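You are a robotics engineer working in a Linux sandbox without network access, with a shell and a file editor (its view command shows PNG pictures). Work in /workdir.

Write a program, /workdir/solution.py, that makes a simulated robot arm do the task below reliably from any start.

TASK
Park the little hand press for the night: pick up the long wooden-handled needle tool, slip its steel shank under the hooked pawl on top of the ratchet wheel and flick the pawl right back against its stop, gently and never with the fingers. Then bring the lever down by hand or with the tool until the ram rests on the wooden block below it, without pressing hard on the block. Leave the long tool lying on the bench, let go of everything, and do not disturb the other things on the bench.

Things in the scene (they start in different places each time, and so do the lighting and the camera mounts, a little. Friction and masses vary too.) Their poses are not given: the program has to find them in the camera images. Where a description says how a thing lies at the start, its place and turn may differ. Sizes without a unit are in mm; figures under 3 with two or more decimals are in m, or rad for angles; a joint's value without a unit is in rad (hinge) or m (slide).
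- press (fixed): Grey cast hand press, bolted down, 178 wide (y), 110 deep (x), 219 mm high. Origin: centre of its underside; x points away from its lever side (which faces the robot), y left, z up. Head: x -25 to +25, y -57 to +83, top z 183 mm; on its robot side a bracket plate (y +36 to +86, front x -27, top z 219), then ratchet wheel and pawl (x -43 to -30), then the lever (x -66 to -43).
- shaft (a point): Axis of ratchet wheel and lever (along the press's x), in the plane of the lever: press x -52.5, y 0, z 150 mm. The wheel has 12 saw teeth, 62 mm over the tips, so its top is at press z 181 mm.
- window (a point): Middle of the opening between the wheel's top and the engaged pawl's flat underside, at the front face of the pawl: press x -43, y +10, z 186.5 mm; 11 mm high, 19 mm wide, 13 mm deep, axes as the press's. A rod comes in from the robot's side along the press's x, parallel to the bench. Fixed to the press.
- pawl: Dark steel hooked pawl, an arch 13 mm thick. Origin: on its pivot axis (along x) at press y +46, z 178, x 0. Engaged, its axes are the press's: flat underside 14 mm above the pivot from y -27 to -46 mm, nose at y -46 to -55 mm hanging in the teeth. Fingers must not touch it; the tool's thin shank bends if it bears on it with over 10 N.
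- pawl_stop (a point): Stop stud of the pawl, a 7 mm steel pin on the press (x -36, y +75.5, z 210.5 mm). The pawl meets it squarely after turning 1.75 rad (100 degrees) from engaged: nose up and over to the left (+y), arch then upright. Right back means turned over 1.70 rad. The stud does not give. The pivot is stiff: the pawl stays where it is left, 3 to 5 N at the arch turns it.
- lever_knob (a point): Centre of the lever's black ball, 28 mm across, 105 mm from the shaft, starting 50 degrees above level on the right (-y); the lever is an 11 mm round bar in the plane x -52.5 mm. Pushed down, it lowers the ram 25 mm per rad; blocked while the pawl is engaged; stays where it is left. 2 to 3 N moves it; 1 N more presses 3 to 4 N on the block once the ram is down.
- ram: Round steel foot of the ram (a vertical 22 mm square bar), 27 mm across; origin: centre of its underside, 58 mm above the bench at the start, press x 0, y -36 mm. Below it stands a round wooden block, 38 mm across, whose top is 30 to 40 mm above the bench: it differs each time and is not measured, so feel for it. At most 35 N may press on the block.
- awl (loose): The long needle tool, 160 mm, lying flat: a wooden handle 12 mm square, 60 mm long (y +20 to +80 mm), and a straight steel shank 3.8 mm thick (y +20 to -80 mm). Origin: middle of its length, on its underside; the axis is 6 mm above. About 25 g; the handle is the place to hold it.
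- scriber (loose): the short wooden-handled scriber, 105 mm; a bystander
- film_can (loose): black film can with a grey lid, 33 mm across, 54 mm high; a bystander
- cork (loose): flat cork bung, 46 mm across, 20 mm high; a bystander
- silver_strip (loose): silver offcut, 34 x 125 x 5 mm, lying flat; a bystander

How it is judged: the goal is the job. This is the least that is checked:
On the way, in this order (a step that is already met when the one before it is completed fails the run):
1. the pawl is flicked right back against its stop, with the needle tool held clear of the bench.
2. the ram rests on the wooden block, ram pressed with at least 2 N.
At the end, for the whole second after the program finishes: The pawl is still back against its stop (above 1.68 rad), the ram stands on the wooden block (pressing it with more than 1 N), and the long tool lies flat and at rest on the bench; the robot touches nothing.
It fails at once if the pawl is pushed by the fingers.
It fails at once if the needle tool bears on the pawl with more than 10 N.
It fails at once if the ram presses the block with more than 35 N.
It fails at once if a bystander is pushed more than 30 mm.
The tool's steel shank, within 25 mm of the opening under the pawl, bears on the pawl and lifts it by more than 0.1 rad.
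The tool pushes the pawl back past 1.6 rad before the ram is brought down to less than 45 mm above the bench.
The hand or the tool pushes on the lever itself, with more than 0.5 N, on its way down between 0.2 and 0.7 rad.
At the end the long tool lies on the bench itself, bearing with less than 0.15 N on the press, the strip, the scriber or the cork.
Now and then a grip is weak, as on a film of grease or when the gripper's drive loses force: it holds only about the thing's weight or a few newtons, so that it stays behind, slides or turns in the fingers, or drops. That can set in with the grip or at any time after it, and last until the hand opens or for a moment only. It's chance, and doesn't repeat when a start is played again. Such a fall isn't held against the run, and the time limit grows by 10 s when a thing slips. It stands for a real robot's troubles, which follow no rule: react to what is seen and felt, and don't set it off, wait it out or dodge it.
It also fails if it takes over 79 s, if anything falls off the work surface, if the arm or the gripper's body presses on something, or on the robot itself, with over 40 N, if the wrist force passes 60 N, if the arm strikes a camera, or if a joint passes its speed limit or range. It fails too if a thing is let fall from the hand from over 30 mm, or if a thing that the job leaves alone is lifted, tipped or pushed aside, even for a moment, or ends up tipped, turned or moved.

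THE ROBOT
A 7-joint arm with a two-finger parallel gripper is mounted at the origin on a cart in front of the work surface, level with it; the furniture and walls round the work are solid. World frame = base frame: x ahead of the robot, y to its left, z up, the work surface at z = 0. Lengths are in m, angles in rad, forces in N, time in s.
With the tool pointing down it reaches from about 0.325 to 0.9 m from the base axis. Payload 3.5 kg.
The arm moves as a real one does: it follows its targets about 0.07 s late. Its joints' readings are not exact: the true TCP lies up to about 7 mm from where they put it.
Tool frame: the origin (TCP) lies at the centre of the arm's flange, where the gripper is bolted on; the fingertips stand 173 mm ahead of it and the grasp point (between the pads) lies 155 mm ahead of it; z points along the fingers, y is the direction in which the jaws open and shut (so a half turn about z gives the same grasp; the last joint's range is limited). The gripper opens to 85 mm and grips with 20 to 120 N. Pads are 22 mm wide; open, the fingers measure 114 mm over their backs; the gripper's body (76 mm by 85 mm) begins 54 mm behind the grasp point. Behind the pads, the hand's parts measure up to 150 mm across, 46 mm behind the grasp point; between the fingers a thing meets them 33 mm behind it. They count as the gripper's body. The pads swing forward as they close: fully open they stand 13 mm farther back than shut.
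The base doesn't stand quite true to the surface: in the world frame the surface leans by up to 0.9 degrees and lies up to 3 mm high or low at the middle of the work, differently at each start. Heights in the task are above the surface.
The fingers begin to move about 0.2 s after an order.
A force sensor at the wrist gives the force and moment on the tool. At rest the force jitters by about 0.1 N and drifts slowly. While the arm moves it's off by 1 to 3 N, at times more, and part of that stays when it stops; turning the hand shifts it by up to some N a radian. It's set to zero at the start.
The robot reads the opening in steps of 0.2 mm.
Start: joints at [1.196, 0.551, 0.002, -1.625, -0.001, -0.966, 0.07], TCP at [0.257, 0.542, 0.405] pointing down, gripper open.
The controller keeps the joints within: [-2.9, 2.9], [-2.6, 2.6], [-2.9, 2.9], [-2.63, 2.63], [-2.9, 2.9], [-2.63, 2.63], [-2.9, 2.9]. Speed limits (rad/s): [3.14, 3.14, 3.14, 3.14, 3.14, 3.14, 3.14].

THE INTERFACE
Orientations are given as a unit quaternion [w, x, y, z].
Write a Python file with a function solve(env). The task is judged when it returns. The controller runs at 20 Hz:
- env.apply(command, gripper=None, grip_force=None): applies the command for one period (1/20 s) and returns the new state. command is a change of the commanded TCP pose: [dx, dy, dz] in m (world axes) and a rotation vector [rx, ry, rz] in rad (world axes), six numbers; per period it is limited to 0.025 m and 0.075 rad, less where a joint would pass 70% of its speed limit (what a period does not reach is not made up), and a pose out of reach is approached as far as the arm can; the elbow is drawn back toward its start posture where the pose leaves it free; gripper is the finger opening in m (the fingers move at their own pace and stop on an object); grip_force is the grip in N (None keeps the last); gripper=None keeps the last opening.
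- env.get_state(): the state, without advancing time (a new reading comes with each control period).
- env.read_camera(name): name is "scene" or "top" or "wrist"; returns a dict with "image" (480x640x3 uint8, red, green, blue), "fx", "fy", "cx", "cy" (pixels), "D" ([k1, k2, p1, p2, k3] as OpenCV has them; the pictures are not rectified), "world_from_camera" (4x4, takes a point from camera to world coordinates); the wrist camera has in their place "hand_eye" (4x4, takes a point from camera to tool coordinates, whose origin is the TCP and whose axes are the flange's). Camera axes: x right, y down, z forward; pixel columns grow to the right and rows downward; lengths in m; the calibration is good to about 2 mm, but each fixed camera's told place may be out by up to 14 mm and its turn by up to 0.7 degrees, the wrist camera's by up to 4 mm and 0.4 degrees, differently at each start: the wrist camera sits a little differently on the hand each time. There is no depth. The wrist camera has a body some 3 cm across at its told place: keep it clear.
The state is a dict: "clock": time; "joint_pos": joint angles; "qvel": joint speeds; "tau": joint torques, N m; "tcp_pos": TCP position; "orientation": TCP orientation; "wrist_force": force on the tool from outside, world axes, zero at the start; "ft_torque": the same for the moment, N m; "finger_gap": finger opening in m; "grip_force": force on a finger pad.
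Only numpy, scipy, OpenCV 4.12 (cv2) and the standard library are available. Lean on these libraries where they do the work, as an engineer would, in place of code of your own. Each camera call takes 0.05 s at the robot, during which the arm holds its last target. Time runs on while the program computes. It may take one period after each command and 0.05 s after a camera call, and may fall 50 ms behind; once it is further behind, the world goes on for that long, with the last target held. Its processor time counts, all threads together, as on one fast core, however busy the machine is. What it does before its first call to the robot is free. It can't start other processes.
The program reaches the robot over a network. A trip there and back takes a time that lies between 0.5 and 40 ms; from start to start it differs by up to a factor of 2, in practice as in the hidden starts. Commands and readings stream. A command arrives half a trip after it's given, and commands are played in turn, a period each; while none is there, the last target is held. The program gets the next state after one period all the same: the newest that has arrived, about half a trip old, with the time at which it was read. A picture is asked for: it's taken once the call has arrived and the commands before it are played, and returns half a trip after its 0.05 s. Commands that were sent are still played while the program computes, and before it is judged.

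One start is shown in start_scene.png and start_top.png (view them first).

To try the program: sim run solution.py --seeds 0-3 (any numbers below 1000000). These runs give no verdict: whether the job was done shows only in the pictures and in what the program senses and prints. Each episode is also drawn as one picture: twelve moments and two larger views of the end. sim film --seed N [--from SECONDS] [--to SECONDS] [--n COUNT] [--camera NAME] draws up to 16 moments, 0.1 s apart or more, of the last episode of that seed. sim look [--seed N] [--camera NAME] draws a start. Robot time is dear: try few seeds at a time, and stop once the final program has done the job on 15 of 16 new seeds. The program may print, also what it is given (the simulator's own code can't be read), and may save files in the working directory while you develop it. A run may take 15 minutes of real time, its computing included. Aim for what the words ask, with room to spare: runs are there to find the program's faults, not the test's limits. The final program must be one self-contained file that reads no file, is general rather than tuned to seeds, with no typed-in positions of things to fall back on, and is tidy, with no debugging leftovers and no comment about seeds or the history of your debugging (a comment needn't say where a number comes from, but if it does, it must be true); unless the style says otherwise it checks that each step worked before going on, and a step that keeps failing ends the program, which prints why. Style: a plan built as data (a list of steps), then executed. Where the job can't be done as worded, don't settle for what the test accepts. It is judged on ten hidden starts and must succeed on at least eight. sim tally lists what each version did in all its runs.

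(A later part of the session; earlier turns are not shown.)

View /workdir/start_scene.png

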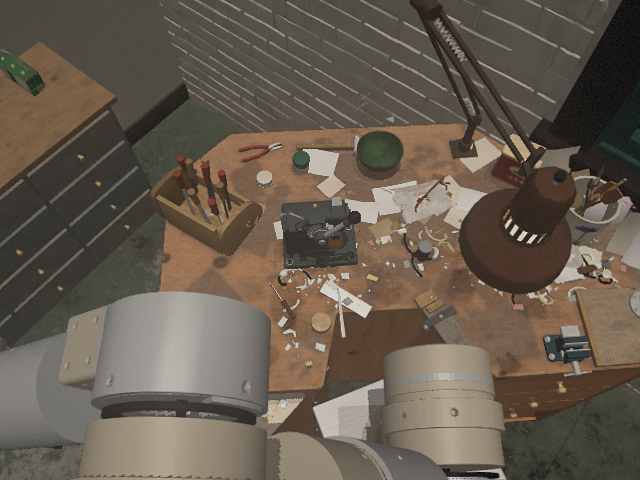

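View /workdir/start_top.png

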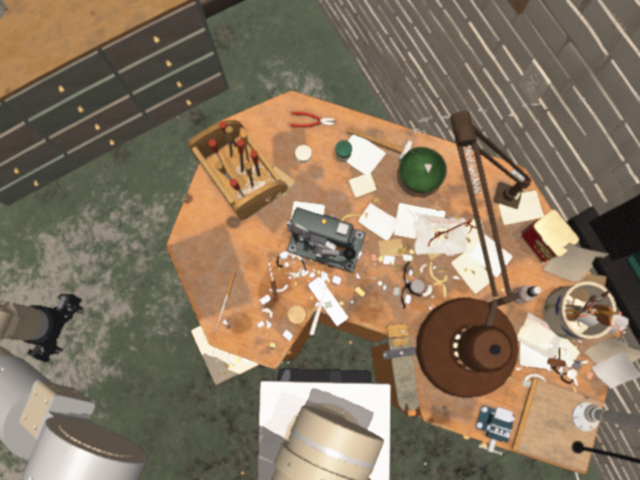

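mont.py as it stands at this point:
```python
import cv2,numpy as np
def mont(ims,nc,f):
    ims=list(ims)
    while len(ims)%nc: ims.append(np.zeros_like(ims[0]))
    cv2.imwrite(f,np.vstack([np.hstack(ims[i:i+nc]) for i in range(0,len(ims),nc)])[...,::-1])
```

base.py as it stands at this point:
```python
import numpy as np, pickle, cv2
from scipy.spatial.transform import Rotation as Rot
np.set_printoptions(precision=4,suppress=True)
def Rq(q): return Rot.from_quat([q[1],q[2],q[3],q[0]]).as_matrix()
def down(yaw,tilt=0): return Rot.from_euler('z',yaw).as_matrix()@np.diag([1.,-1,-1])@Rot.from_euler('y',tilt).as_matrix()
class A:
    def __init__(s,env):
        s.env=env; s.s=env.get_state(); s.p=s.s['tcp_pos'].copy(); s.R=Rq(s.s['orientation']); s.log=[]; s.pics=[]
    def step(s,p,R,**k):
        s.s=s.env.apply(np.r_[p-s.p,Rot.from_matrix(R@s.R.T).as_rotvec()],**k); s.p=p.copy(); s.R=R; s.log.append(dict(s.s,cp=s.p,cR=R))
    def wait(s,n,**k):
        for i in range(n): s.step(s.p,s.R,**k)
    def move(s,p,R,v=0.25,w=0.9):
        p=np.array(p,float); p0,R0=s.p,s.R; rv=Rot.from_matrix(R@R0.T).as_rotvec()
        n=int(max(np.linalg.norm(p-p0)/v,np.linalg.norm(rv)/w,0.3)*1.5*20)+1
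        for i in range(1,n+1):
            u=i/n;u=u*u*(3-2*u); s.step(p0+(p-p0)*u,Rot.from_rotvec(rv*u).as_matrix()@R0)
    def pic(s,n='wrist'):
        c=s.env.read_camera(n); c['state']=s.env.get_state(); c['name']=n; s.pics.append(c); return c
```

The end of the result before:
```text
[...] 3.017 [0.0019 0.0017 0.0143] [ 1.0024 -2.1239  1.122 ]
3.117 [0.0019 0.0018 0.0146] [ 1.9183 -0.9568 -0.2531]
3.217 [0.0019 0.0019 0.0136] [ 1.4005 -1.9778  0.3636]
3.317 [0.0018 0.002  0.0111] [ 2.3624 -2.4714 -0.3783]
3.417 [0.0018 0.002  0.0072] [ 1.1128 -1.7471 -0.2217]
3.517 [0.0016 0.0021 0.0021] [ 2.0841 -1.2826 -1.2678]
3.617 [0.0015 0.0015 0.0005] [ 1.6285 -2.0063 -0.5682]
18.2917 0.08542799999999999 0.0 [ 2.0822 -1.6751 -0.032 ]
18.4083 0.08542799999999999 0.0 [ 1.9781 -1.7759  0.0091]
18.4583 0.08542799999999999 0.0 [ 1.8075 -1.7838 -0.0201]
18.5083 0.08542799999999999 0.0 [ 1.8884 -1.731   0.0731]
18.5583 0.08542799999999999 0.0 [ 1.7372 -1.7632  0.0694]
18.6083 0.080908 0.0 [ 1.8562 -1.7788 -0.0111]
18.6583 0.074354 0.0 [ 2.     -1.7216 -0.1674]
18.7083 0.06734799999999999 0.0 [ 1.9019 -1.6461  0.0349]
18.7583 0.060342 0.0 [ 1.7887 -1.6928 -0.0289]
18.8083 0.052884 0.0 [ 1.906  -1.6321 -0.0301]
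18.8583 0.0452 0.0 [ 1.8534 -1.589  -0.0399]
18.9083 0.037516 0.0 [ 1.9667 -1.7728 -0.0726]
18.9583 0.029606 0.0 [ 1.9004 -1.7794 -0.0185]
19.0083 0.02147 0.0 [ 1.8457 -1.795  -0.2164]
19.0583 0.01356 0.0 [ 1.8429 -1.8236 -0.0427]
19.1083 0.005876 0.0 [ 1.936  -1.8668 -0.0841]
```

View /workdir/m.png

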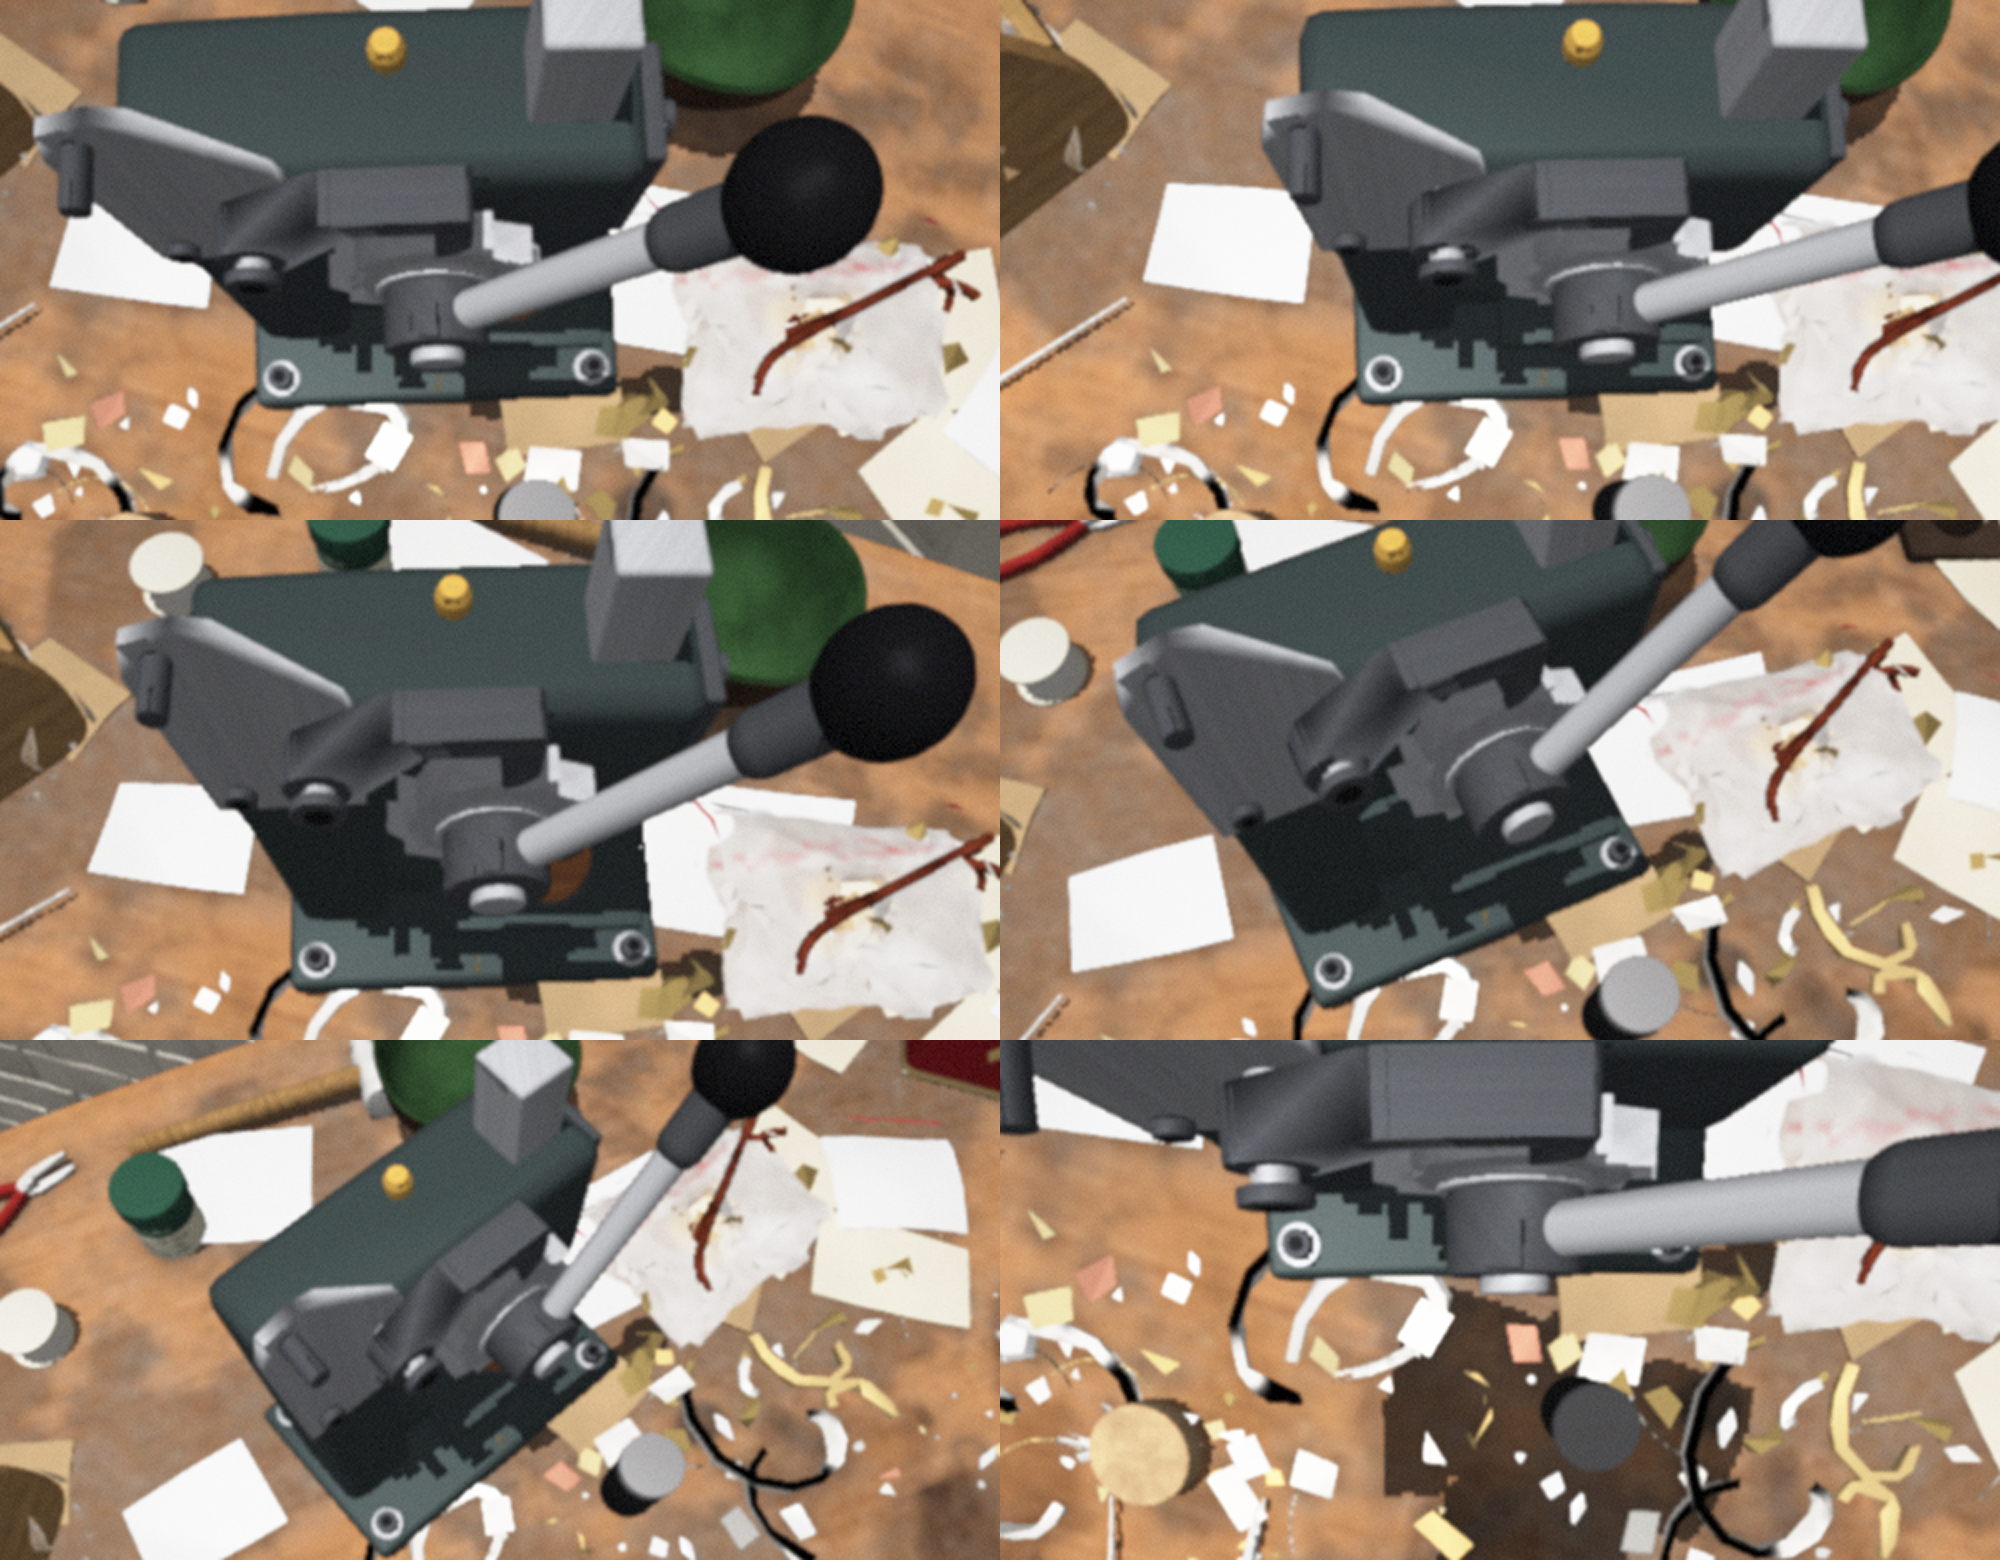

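```bash
cd /workdir; mkdir -p looks; time (for s in $(seq 4 39); do f=$(sim look --seed $s --camera top | awk '{print $2}'); cp $f looks/t$s.png; done); for i in 0 1 2 3; do cp pics/look_$((i+1)).png looks/t$i.png; done; python3 -c "
from mont import *
mont([cv2.imread(f'looks/t{s}.png')[130:390,150:460,::-1] for s in range(4,40)],6,'m.png')"
```

View /workdir/m.png

```text

real	1m50.314s
user	0m1.212s
sys	0m0.341s
```

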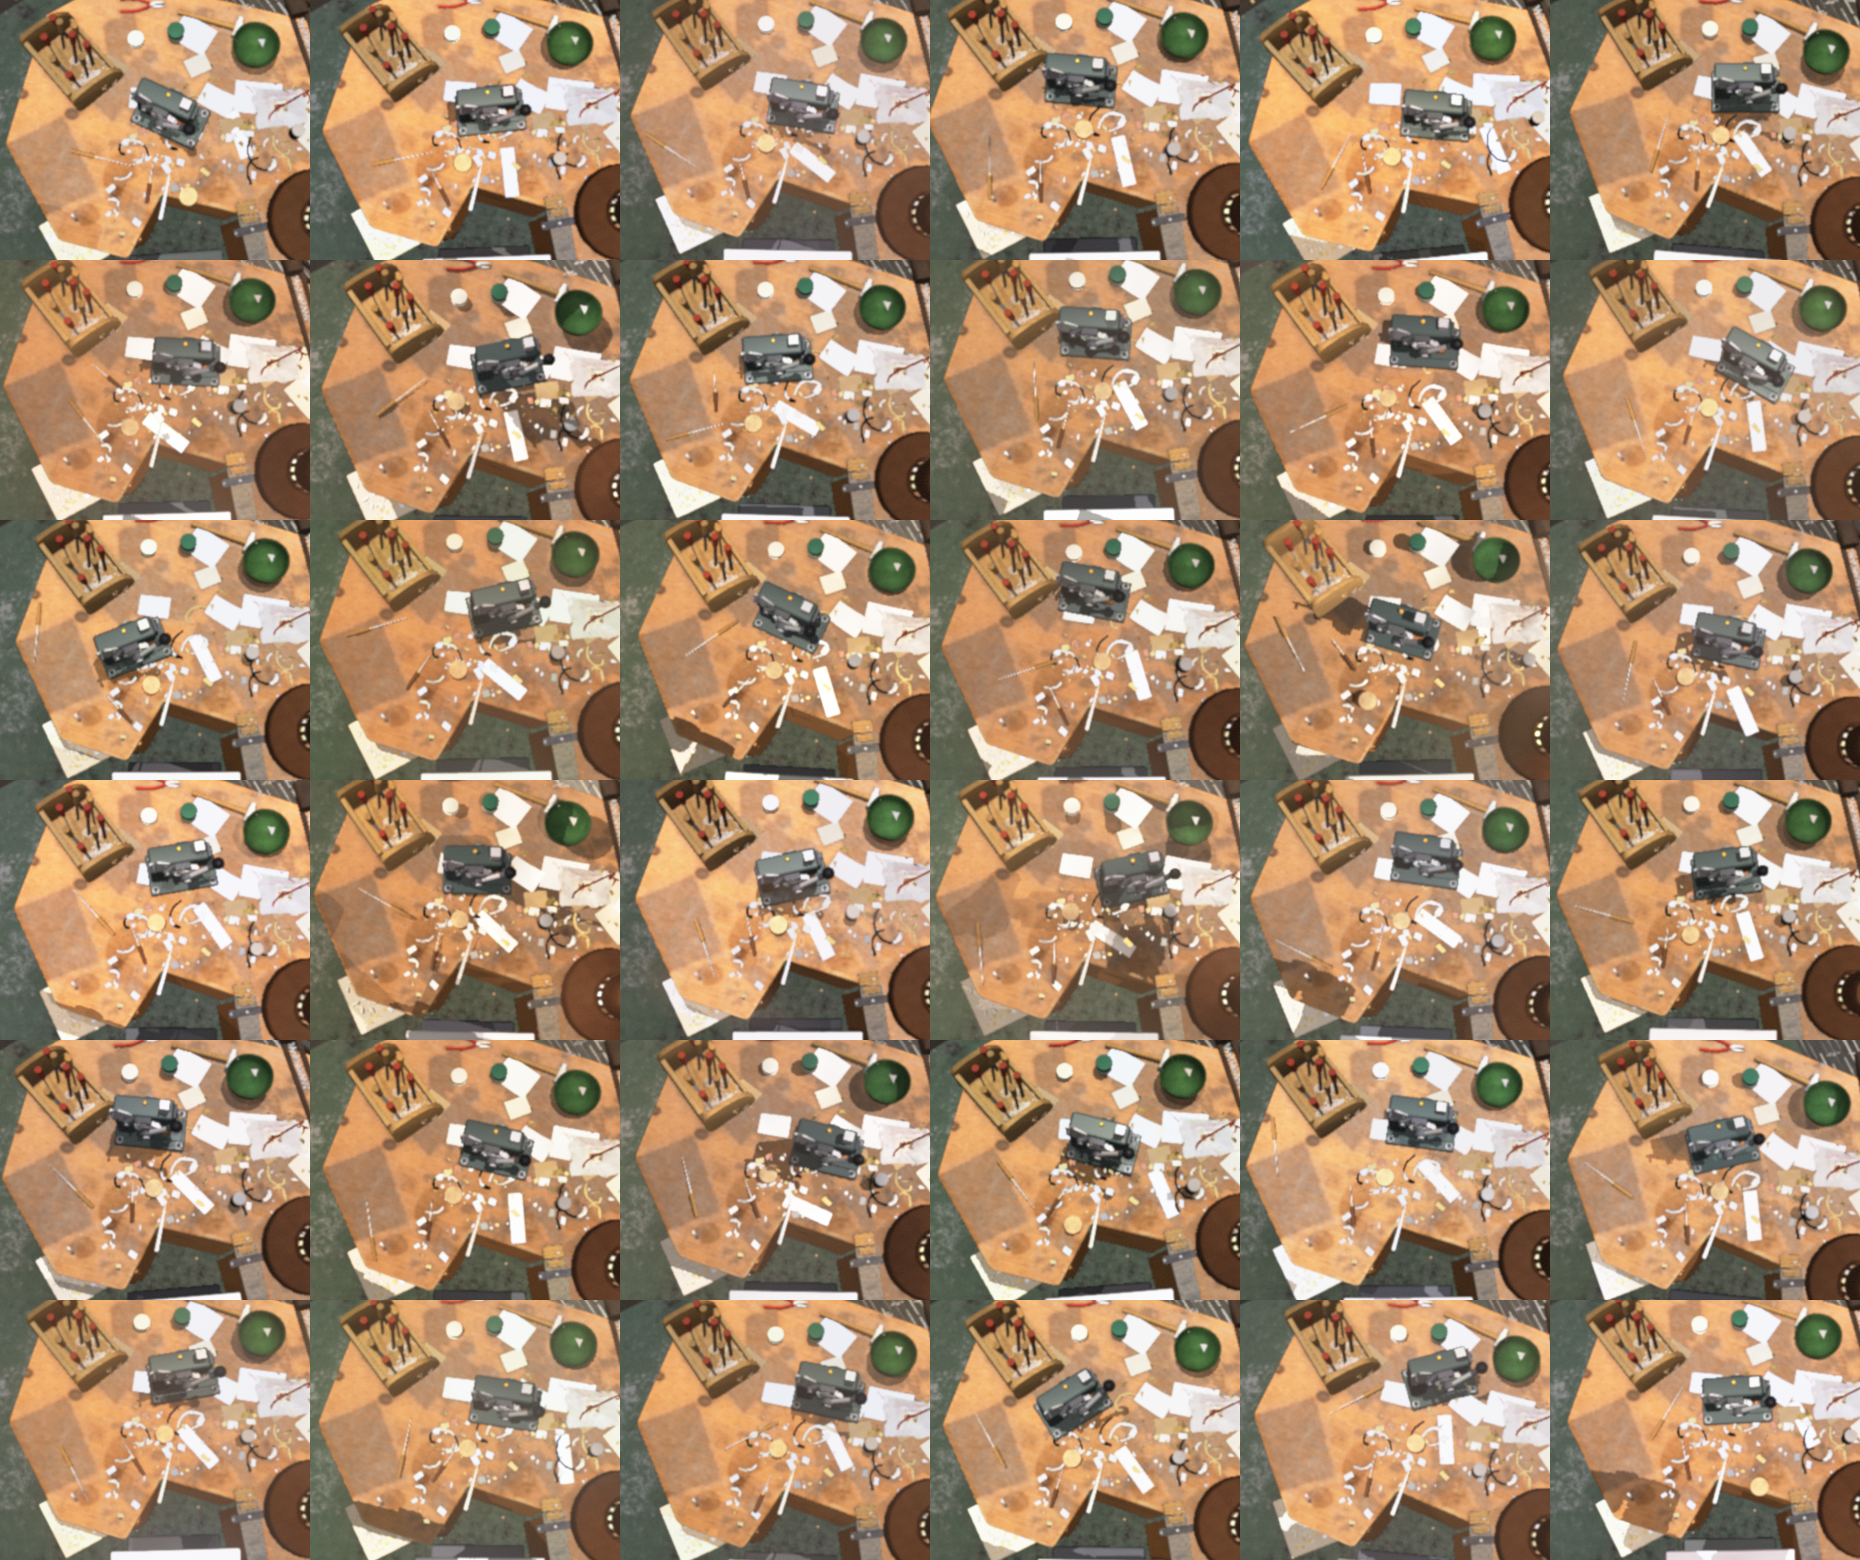

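```bash
cd /workdir; cat > cam.py <<'E'
from base import *
class View:
    def __init__(s,c):
        s.img=c['image']; s.K=np.array([[c['fx'],0,c['cx']],[0,c['fy'],c['cy']],[0,0,1.]]); s.D=np.array(c['D'],float)
        if 'hand_eye' in c:
            T=np.eye(4);T[:3,:3]=Rq(c['state']['orientation']);T[:3,3]=c['state']['tcp_pos'];T=T@c['hand_eye']
        else: T=np.array(c['world_from_camera'])
        s.R=T[:3,:3];s.C=T[:3,3]
    def proj(s,P):
        q=(np.asarray(P)-s.C)@s.R; u=q[...,:2]/q[...,2:]; r2=(u*u).sum(-1,keepdims=True)
        return u*(1+s.D[0]*r2)*s.K[0,0]+s.K[:2,2]
    def ray(s,uv):
        u=cv2.undistortPoints(np.array(uv,float).reshape(-1,1,2),s.K,s.D).reshape(-1,2); d=np.c_[u,np.ones(len(u))]@s.R.T
        return d/np.linalg.norm(d,axis=1,keepdims=True)
def tri(vs,uvs):
    A_=np.zeros((3,3));b=np.zeros(3)
    for v,uv in zip(vs,uvs):
        d=v.ray(uv)[0];M=np.eye(3)-np.outer(d,d);A_+=M;b+=M@v.C
    P=np.linalg.solve(A_,b); return P,np.array([np.linalg.norm(v.proj(P)-uv) for v,uv in zip(vs,uvs)])
E
cat > t1.py <<'E'
from cam import *
l,p=pickle.load(open('d/p1.pkl','rb'))
V=[View(c) for c in p]
print('lamp',tri([V[0],V[1]],[(467,345),(516,240)]),tri([V[0],V[1]],[(490,350),(561,176)]))
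org={8:(0,0),9:(1000,0),10:(0,520),11:(1000,520),12:(0,1040),14:(1000,1040)}
def T(d): 
    return tri([V[k] for k in d],[((np.array(d[k])-org[k])+0.5)/2-0.5+(100,0) for k in d])
F=dict(oiler={8:(385,42),9:(1583,34),10:(453,589),11:(1392,541),12:(397,1175)},
 knob={8:(802,194),10:(893,682),12:(744,1063)},
 wl={8:(281,377),9:(1383,372),10:(316,958),11:(1332,970),12:(387,1523),14:(1297,1243)},
 wr={8:(592,365),9:(1694,361),10:(631,946),11:(1618,851),12:(592,1353)},
 ramfl={8:(543,48),9:(1771,46),10:(616,574),12:(524,1098)},
 ramfr={8:(644,46),9:(1867,43),10:(712,573),12:(567,1061)},
 pawlfl={8:(319,227),9:(1537,220),10:(393,742),11:(1408,691),12:(462,1290),14:(1371,1138)},
 pawlfr={8:(471,221),9:(1689,213),10:(547,738),11:(1546,639),12:(549,1229),14:(1596,1136)},
 pawlbl={8:(319,171),9:(1535,162),10:(392,691),11:(1390,647),12:(437,1262)},
 pawlbr={8:(467,166),9:(1684,158),10:(543,688),11:(1524,597),12:(520,1203)},
 cap={8:(437,360),9:(1607,352),10:(498,902),11:(1529,823),12:(553,1361)},
 stud={8:(75,206),9:(1306,192),10:(152,716),11:(1180,738),12:(318,1376)},
 pltl={8:(92,108),9:(1330,90),10:(180,617),11:(1178,626)},
)
P={}
for k,d in F.items(): P[k],e=T(d); print(k,P[k],e.round(1))
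y=P['wl']-P['wr']; yaw=np.arctan2(-y[0],y[1]); R=Rot.from_euler('z',yaw).as_matrix()
o=P['knob']-R@np.array([-.0525,-.0675,.2304]); print(o,yaw)
for k in P: print(k,((P[k]-o)@R*1000).round(1))
f=np.array([s['wrist_force'] for s in l]);t=np.array([s['ft_torque'] for s in l]);
for i in list(range(44,85))+list(range(len(l)-12,len(l))): print(i,np.linalg.norm(l[i]['qvel']).round(3),f[i].round(2),t[i].round(3))
E
python3 t1.py
```

```text
lamp (array([ 0.2334, -0.3017,  0.2483]), array([13.4896, 14.9679])) (array([ 0.2166, -0.2727,  0.5103]), array([16.8959, 19.438 ]))
oiler [ 0.5511 -0.0909  0.1903] [2.2 0.4 3.  0.8 3.1]
knob [ 0.4941 -0.1718  0.2314] [2.8 2.5 3. ]
wl [ 0.4975 -0.0256  0.0222] [1.2 0.6 1.  0.2 1.2 0.9]
wr [ 0.5024 -0.1745  0.0241] [0.9 0.6 1.2 0.2 1.1]
ramfl [ 0.5328 -0.1265  0.2144] [2.1 0.5 3.1 3.3]
ramfr [ 0.5374 -0.1496  0.2104] [4.  3.  2.7 3.8]
pawlfl [ 0.4996 -0.0773  0.201 ] [2.9 1.6 2.6 0.4 4.5 0.9]
pawlfr [ 0.5007 -0.1117  0.2006] [2.4 1.1 2.6 1.1 2.2 1.6]
pawlbl [ 0.5121 -0.0771  0.2016] [2.3 0.2 2.6 0.8 3.2]
pawlbr [ 0.5136 -0.111   0.2006] [2.2 1.3 2.  1.7 1.8]
cap [ 0.4788 -0.1031  0.1536] [2.1 0.9 2.1 0.5 2.3]
stud [ 0.5002 -0.0272  0.212 ] [1.5 2.  3.3 1.2 3.2]
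pltl [ 0.5155 -0.0352  0.223 ] [1.2 2.9 2.9 2.3]
[ 0.5443 -0.1026  0.001 ] 0.03260418932156031
oiler [  7.1  11.5 189.3]
knob [-52.5 -67.5 230.4]
wl [-44.3  78.5  21.3]
wr [-44.3 -70.4  23.1]
ramfl [-12.3 -23.4 213.5]
ramfr [ -8.4 -46.7 209.4]
pawlfl [-43.9  26.8 200. ]
pawlfr [-43.9  -7.6 199.7]
pawlbl [-31.4  26.6 200.6]
pawlbr [-31.   -7.3 199.6]
cap [-65.5   1.7 152.6]
stud [-41.6  76.8 211.1]
pltl [-26.6  68.3 222. ]
44 0.051 [ 1.38 -1.08 -0.27] [-0.072 -0.042 -0.013]
45 0.064 [ 1.41 -0.87 -0.31] [-0.046 -0.033 -0.01 ]
46 0.065 [ 1.2  -0.41 -0.32] [-0.005 -0.023 -0.011]
47 0.058 [ 1.07 -0.59 -0.32] [-0.022 -0.03  -0.009]
48 0.056 [ 1.26 -0.6  -0.04] [-0.024 -0.037 -0.015]
49 0.055 [ 1.35 -0.67 -0.24] [-0.031 -0.031 -0.013]
50 0.046 [ 1.21 -0.49 -0.17] [-0.034 -0.029 -0.009]
51 0.156 [ 1.35 -0.15 -0.02] [-0.021 -0.013 -0.012]
52 0.306 [ 1.4  -0.88  0.97] [-0.055 -0.034 -0.003]
53 0.472 [ 1.48 -0.92  1.26] [-0.021 -0.04  -0.012]
54 0.605 [ 1.9  -0.6   0.29] [-0.021 -0.021 -0.01 ]
55 0.711 [ 1.64 -0.56  0.88] [-0.034 -0.029 -0.008]
56 0.791 [ 1.   -2.12  1.12] [-0.037 -0.034 -0.017]
57 0.844 [ 1.48 -0.54  0.39] [-0.045 -0.03  -0.018]
58 0.871 [ 1.92 -0.96 -0.25] [-0.036 -0.04  -0.011]
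59 0.873 [ 1.28 -1.19 -0.47] [-0.036 -0.049 -0.018]
60 0.851 [ 1.4  -1.98  0.36] [-0.047 -0.044 -0.017]
61 0.807 [ 1.97 -1.42  0.34] [-0.047 -0.039 -0.02 ]
62 0.741 [ 2.36 -2.47 -0.38] [-0.046 -0.045 -0.017]
63 0.653 [ 1.7  -2.17 -0.54] [-0.057 -0.053 -0.023]
64 0.543 [ 1.11 -1.75 -0.22] [-0.055 -0.054 -0.022]
65 0.413 [ 1.76 -1.58 -0.62] [-0.051 -0.05  -0.021]
66 0.264 [ 2.08 -1.28 -1.27] [-0.044 -0.059 -0.019]
67 0.128 [ 1.68 -1.94 -0.97] [-0.06  -0.04  -0.021]
68 0.096 [ 1.63 -2.01 -0.57] [-0.078 -0.044 -0.023]
69 0.108 [ 1.79 -1.83 -0.17] [-0.062 -0.048 -0.02 ]
70 0.105 [ 1.75 -1.62 -0.1 ] [-0.049 -0.054 -0.018]
71 0.097 [ 1.87 -1.71  0.02] [-0.054 -0.062 -0.015]
72 0.092 [ 1.96 -1.65 -0.01] [-0.065 -0.049 -0.025]
73 0.029 [ 1.74 -1.75 -0.19] [-0.061 -0.049 -0.023]
74 0.072 [ 1.77 -1.34 -0.33] [-0.031 -0.045 -0.026]
75 0.122 [ 1.67 -0.74 -0.47] [-0.009 -0.054 -0.019]
76 0.182 [ 2.02 -1.41 -0.22] [-0.029 -0.046 -0.019]
77 0.232 [ 1.9  -2.03 -0.51] [-0.037 -0.044 -0.026]
78 0.277 [ 1.76 -1.53 -0.37] [-0.012 -0.034 -0.021]
79 0.33 [ 1.98 -1.78 -0.06] [-0.024 -0.033 -0.033]
80 0.369 [ 2.07 -1.55  0.26] [-0.04  -0.032 -0.024]
81 0.401 [ 1.35 -1.41 -0.1 ] [-0.048 -0.016 -0.026]
82 0.432 [ 1.26 -0.75 -0.12] [-0.039 -0.031 -0.027]
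83 0.46 [ 1.39 -1.43 -0.27] [-0.03  -0.026 -0.021]
84 0.485 [ 2.1  -0.88 -0.66] [-0.042 -0.003 -0.025]
351 0.017 [ 1.74 -1.76  0.07] [-0.077 -0.074 -0.022]
352 0.016 [ 1.86 -1.78 -0.01] [-0.076 -0.08  -0.016]
353 0.017 [ 2.   -1.72 -0.17] [-0.071 -0.081 -0.022]
354 0.017 [ 1.9  -1.65  0.03] [-0.076 -0.076 -0.018]
355 0.016 [ 1.79 -1.69 -0.03] [-0.074 -0.072 -0.024]
356 0.015 [ 1.91 -1.63 -0.03] [-0.078 -0.075 -0.023]
357 0.016 [ 1.85 -1.59 -0.04] [-0.081 -0.072 -0.021]
358 0.016 [ 1.97 -1.77 -0.07] [-0.078 -0.074 -0.026]
359 0.015 [ 1.9  -1.78 -0.02] [-0.08  -0.076 -0.018]
360 0.015 [ 1.85 -1.8  -0.22] [-0.079 -0.079 -0.025]
361 0.015 [ 1.84 -1.82 -0.04] [-0.083 -0.076 -0.029]
362 0.014 [ 1.94 -1.87 -0.08] [-0.076 -0.078 -0.028]
```

```bash
cd /workdir; cat > vis.py <<'E'
from cam import *
MM=1e-3
def rz(a): return Rot.from_euler('z',a).as_matrix()
def sample(img,uv):
    uv=np.asarray(uv,np.float32)
    m=uv.reshape(-1,uv.shape[-2],2)
    return cv2.remap(img,m,None,cv2.INTER_LINEAR).reshape(uv.shape[:-1]+img.shape[2:])
def ortho(v,centre,z,half,cell):
    t=np.arange(-half,half+cell/2,cell)
    G=np.stack([*np.meshgrid(centre[0]+t,centre[1]+t),np.full((len(t),len(t)),z)],-1)
    return sample(v.img.astype(np.float32),v.proj(G)),G
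OILER=np.array([5,11,191])*MM
KNOB=np.array([-52.5,-67.5,230.4])*MM
def press_patches():
    pts=[(OILER/MM,(230,180,70))]*3
    pts+=[((x,y,183),(60,75,75)) for x in(-12,2,16) for y in (-10,28,42,56,70)]
    pts+=[((x,y,214),(190,190,195)) for x in(-5,5) for y in(-41,-31)]
    pts+=[(KNOB/MM+(x,y,0),(15,15,15)) for x in(-6,6) for y in(-6,6)]
    pts+=[((-52.5,-r*.643,150+r*.766),(150,150,155)) for r in(35,50,62)]
    pts+=[((42,y,183),(190,140,105)) for y in(-45,-15,15,45,75)]
    return np.array([p for p,_ in pts])*MM,np.array([c for _,c in pts],float)
def spot_press(v,centre=(0.6,0),half=0.36):
    im,G=ortho(v,centre,OILER[2],half,2*MM)
    warm=cv2.GaussianBlur(im[...,0]-im[...,2],(0,0),1)
    ring=np.zeros((15,15),np.uint8);cv2.circle(ring,(7,7),6,1)
    peak=warm-cv2.dilate(warm,ring)
    idx=np.argwhere((peak==cv2.dilate(peak,np.ones((9,9))))&(peak>10))
    idx=idx[np.argsort(-peak[tuple(idx.T)])[:40]]
    P,C=press_patches(); C=(C-C.mean(0)).ravel();C/=np.linalg.norm(C)
    yaws=np.radians(np.arange(-70,71,2.)); L=np.stack([(P-OILER)@rz(a).T for a in yaws])
    res=[];f=v.img.astype(np.float32)
    for i in idx:
        S=sample(f,v.proj(L+G[tuple(i)])); S=(S-S.mean(1,keepdims=True)).reshape(len(yaws),-1)
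        n=S@C/(np.linalg.norm(S,axis=1)+1e-6);k=n.argmax()
        res.append((n[k],G[tuple(i)]-rz(yaws[k])@OILER,yaws[k]))
    res.sort(key=lambda r:-r[0]); return res
def spot_awl(v,centre,half=0.3,cell=1.5*MM):
    im,G=ortho(v,centre,6*MM,half,cell)
    tot=im.sum(-1)+20
    F=np.dstack([(im[...,0]-im[...,2])/tot,(im[...,0]-im[...,1])/tot,np.log(tot)]).astype(np.float32)
    n=len(F);c=(n-1)/2;res=[]
    px=lambda mm:int(round(mm*MM/cell))
    for deg in range(0,180,2):
        M=cv2.getRotationMatrix2D((c,c),deg,1)
        W=cv2.blur(cv2.warpAffine(F,M,(n,n)),(3,1)); w,red,lum=cv2.split(W)
        side=lambda a,mm:(np.roll(a,px(mm),0),np.roll(a,-px(mm),0))
        ridge=np.clip((np.minimum(*side(w,4.5))-w)/0.06,0,1)
        shank=cv2.blur(ridge,(px(94)|1,1))
        yel=w-red
        wood=np.clip((yel-np.maximum(*side(yel,10.5)))/0.025,0,1)*(w>0.12)
        handle=cv2.blur(wood,(px(54)|1,3))
        for s in(1,-1):
            sc=np.roll(shank,-s*px(30),1)*(0.5+np.roll(handle,s*px(50),1))
            _,m,_,loc=cv2.minMaxLoc(sc)
            u=cv2.invertAffineTransform(M)@(*loc,1)
            res.append((m,G[0,0]+np.r_[u*cell,0],np.radians(deg)+(s<0)*np.pi,shank[loc[1],(loc[0]+s*px(30))%n],handle[loc[1],(loc[0]-s*px(50))%n]))
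    res.sort(key=lambda r:-r[0]); return res
E
cat > t2.py <<'E'
from vis import *
import time
cv2.setNumThreads(1)
l,p=pickle.load(open('d/p1.pkl','rb'))
for s in range(40):
    c=dict(p[0]);c['image']=cv2.imread(f'looks/t{s}.png')[...,::-1].copy()
    t=time.time();r=spot_press(View(c)); print(s,round(r[0][0],2),round(r[1][0],2),r[0][1],np.degrees(r[0][2]).round(),round(time.time()-t,3))
for i in (4,5,6,7,8):
    r=spot_press(View(p[i]));print(i,r[:2])
for i in (2,3,4,5,15):
    t=time.time();r=spot_awl(View(p[i]),(0.45,0.2));print(i,time.time()-t,r[0],[x for x in r if np.linalg.norm(x[1]-r[0][1])>0.05][0])
E
python3 t2.py
```

```text
0 0.95 0.63 [ 0.557 -0.101  0.   ] 0.0 0.034
1 0.88 0.7 [ 0.6738 -0.0199  0.    ] 14.0 0.026
2 0.96 0.62 [ 0.5994 -0.0312  0.    ] 2.0 0.022
3 0.9 0.62 [ 0.5418 -0.0309  0.    ] -18.0 0.022
4 0.96 0.59 [0.5202 0.015  0.    ] -30.0 0.024
5 0.93 0.63 [ 0.5318 -0.0093  0.    ] 4.0 0.022
6 0.93 0.64 [ 0.5412 -0.018   0.    ] -10.0 0.023
7 0.95 0.68 [0.6032 0.058  0.    ] -10.0 0.024
8 0.91 0.55 [ 0.5159 -0.0484  0.    ] -6.0 0.022
9 0.89 0.66 [ 0.585 -0.051  0.   ] 0.0 0.025
10 0.96 0.67 [ 0.5482 -0.0266  0.    ] -4.0 0.025
11 0.94 0.74 [ 0.547  -0.0537  0.    ] 10.0 0.023
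12 0.88 0.58 [0.5594 0.0448 0.    ] 2.0 0.021
13 0.96 0.65 [0.6199 0.0276 0.    ] -6.0 0.022
14 0.95 0.64 [ 0.5999 -0.0224  0.    ] -6.0 0.022
15 0.92 0.53 [ 0.5402 -0.075   0.    ] -30.0 0.022
16 0.94 0.65 [0.4931 0.11   0.    ] 20.0 0.021
17 0.91 0.61 [ 0.5854 -0.0458  0.    ] 12.0 0.019
18 0.97 0.61 [0.5584 0.0106 0.    ] -28.0 0.022
19 0.93 0.63 [0.6248 0.0283 0.    ] -12.0 0.02
20 0.93 0.62 [0.5298 0.0291 0.    ] -18.0 0.024
21 0.92 0.61 [ 0.5025 -0.0075  0.    ] -14.0 0.022
22 0.97 0.61 [ 0.5862 -0.0135  0.    ] 6.0 0.021
23 0.94 0.67 [0.5775 0.0178 0.    ] -8.0 0.023
24 0.93 0.52 [0.5634 0.0122 0.    ] 12.0 0.021
25 0.94 0.79 [ 0.559  -0.0677  0.    ] 10.0 0.021
26 0.92 0.65 [ 0.6005 -0.0275  0.    ] -14.0 0.022
27 0.94 0.64 [ 0.5722 -0.0015  0.    ] 6.0 0.022
28 0.92 0.68 [0.5975 0.0638 0.    ] -8.0 0.024
29 0.98 0.67 [ 0.5302 -0.0272 -0.    ] -16.0 0.022
30 0.92 0.62 [ 0.5302 -0.0792 -0.    ] -16.0 0.023
31 0.88 0.67 [ 0.5462  0.0068 -0.    ] -16.0 0.022
32 0.96 0.71 [ 0.5952 -0.018   0.    ] -10.0 0.022
33 0.96 0.59 [0.5474 0.0102 0.    ] 12.0 0.023
34 0.95 0.58 [ 0.6146 -0.0176  0.    ] 8.0 0.023
35 0.97 0.64 [ 0.5452 -0.05    0.    ] -10.0 0.02
36 0.96 0.52 [ 0.5745 -0.0835  0.    ] -14.0 0.021
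37 0.86 0.63 [0.5507 0.0839 0.    ] 28.0 0.02
38 0.94 0.65 [ 0.6142 -0.062  -0.    ] 16.0 0.022
39 0.97 0.53 [ 0.5534 -0.0232  0.    ] 2.0 0.021
4 [(np.float64(0.9040533907415248), array([ 0.5474, -0.1032,  0.    ]), np.float64(0.03490658503988659)), (np.float64(0.710244860085298), array([ 0.4226, -0.1745,  0.    ]), np.float64(1.2217304763960306))]
5 [(np.float64(0.944714310765273), array([ 0.5438, -0.1033,  0.    ]), np.float64(0.06981317007977318)), (np.float64(0.6066833534130158), array([ 0.4604, -0.2638,  0.    ]), np.float64(0.6283185307179586))]
6 [(np.float64(0.867093582809753), array([ 0.545, -0.103,  0.   ]), np.float64(0.0)), (np.float64(0.7219075016995385), array([ 0.5024, -0.2098,  0.    ]), np.float64(0.6283185307179586))]
7 [(np.float64(0.947693972479923), array([ 0.5426, -0.1028,  0.    ]), np.float64(-0.03490658503988659)), (np.float64(0.7067928987657199), array([ 0.3932, -0.2136,  0.    ]), np.float64(0.6981317007977318))]
8 [(np.float64(0.7175344010976497), array([ 0.5135, -0.1762,  0.    ]), np.float64(-0.13962634015954636)), (np.float64(0.6518962768032419), array([0.341 , 0.0263, 0.    ]), np.float64(0.17453292519943295))]
2 0.43704771995544434 (1.480863332748413, array([0.5041, 0.1701, 0.006 ]), np.float64(5.270894341022875), np.float32(1.0), np.float32(0.9808634)) (0.5, array([0.5363, 0.1165, 0.006 ]), np.float64(2.0943951023931953), np.float32(1.0), np.float32(0.0))
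3 0.41173410415649414 (1.4896680116653442, array([0.5033, 0.1714, 0.006 ]), np.float64(5.270894341022875), np.float32(1.0), np.float32(0.989668)) (0.5, array([0.5384, 0.1159, 0.006 ]), np.float64(2.0943951023931953), np.float32(1.0), np.float32(0.0))
4 0.42156171798706055 (1.4842798709869385, array([0.498 , 0.1769, 0.006 ]), np.float64(5.270894341022875), np.float32(0.9971465), np.float32(0.9885274)) (0.7660432457923889, array([0.696 , 0.3012, 0.006 ]), np.float64(0.9424777960769379), np.float32(0.7802416), np.float32(0.48180264))
5 0.4050922393798828 (1.4714550971984863, array([0.4952, 0.1787, 0.006 ]), np.float64(5.270894341022875), np.float32(0.9931863), np.float32(0.98155004)) (0.6506737470626831, array([0.7115, 0.2647, 0.006 ]), np.float64(4.153883619746504), np.float32(0.95950085), np.float32(0.17813778))
15 0.3702070713043213 (1.4780395030975342, array([0.5014, 0.1773, 0.006 ]), np.float64(5.270894341022875), np.float32(1.0), np.float32(0.97803956)) (0.5, array([0.5333, 0.1217, 0.006 ]), np.float64(2.0943951023931953), np.float32(1.0), np.float32(0.0))
```

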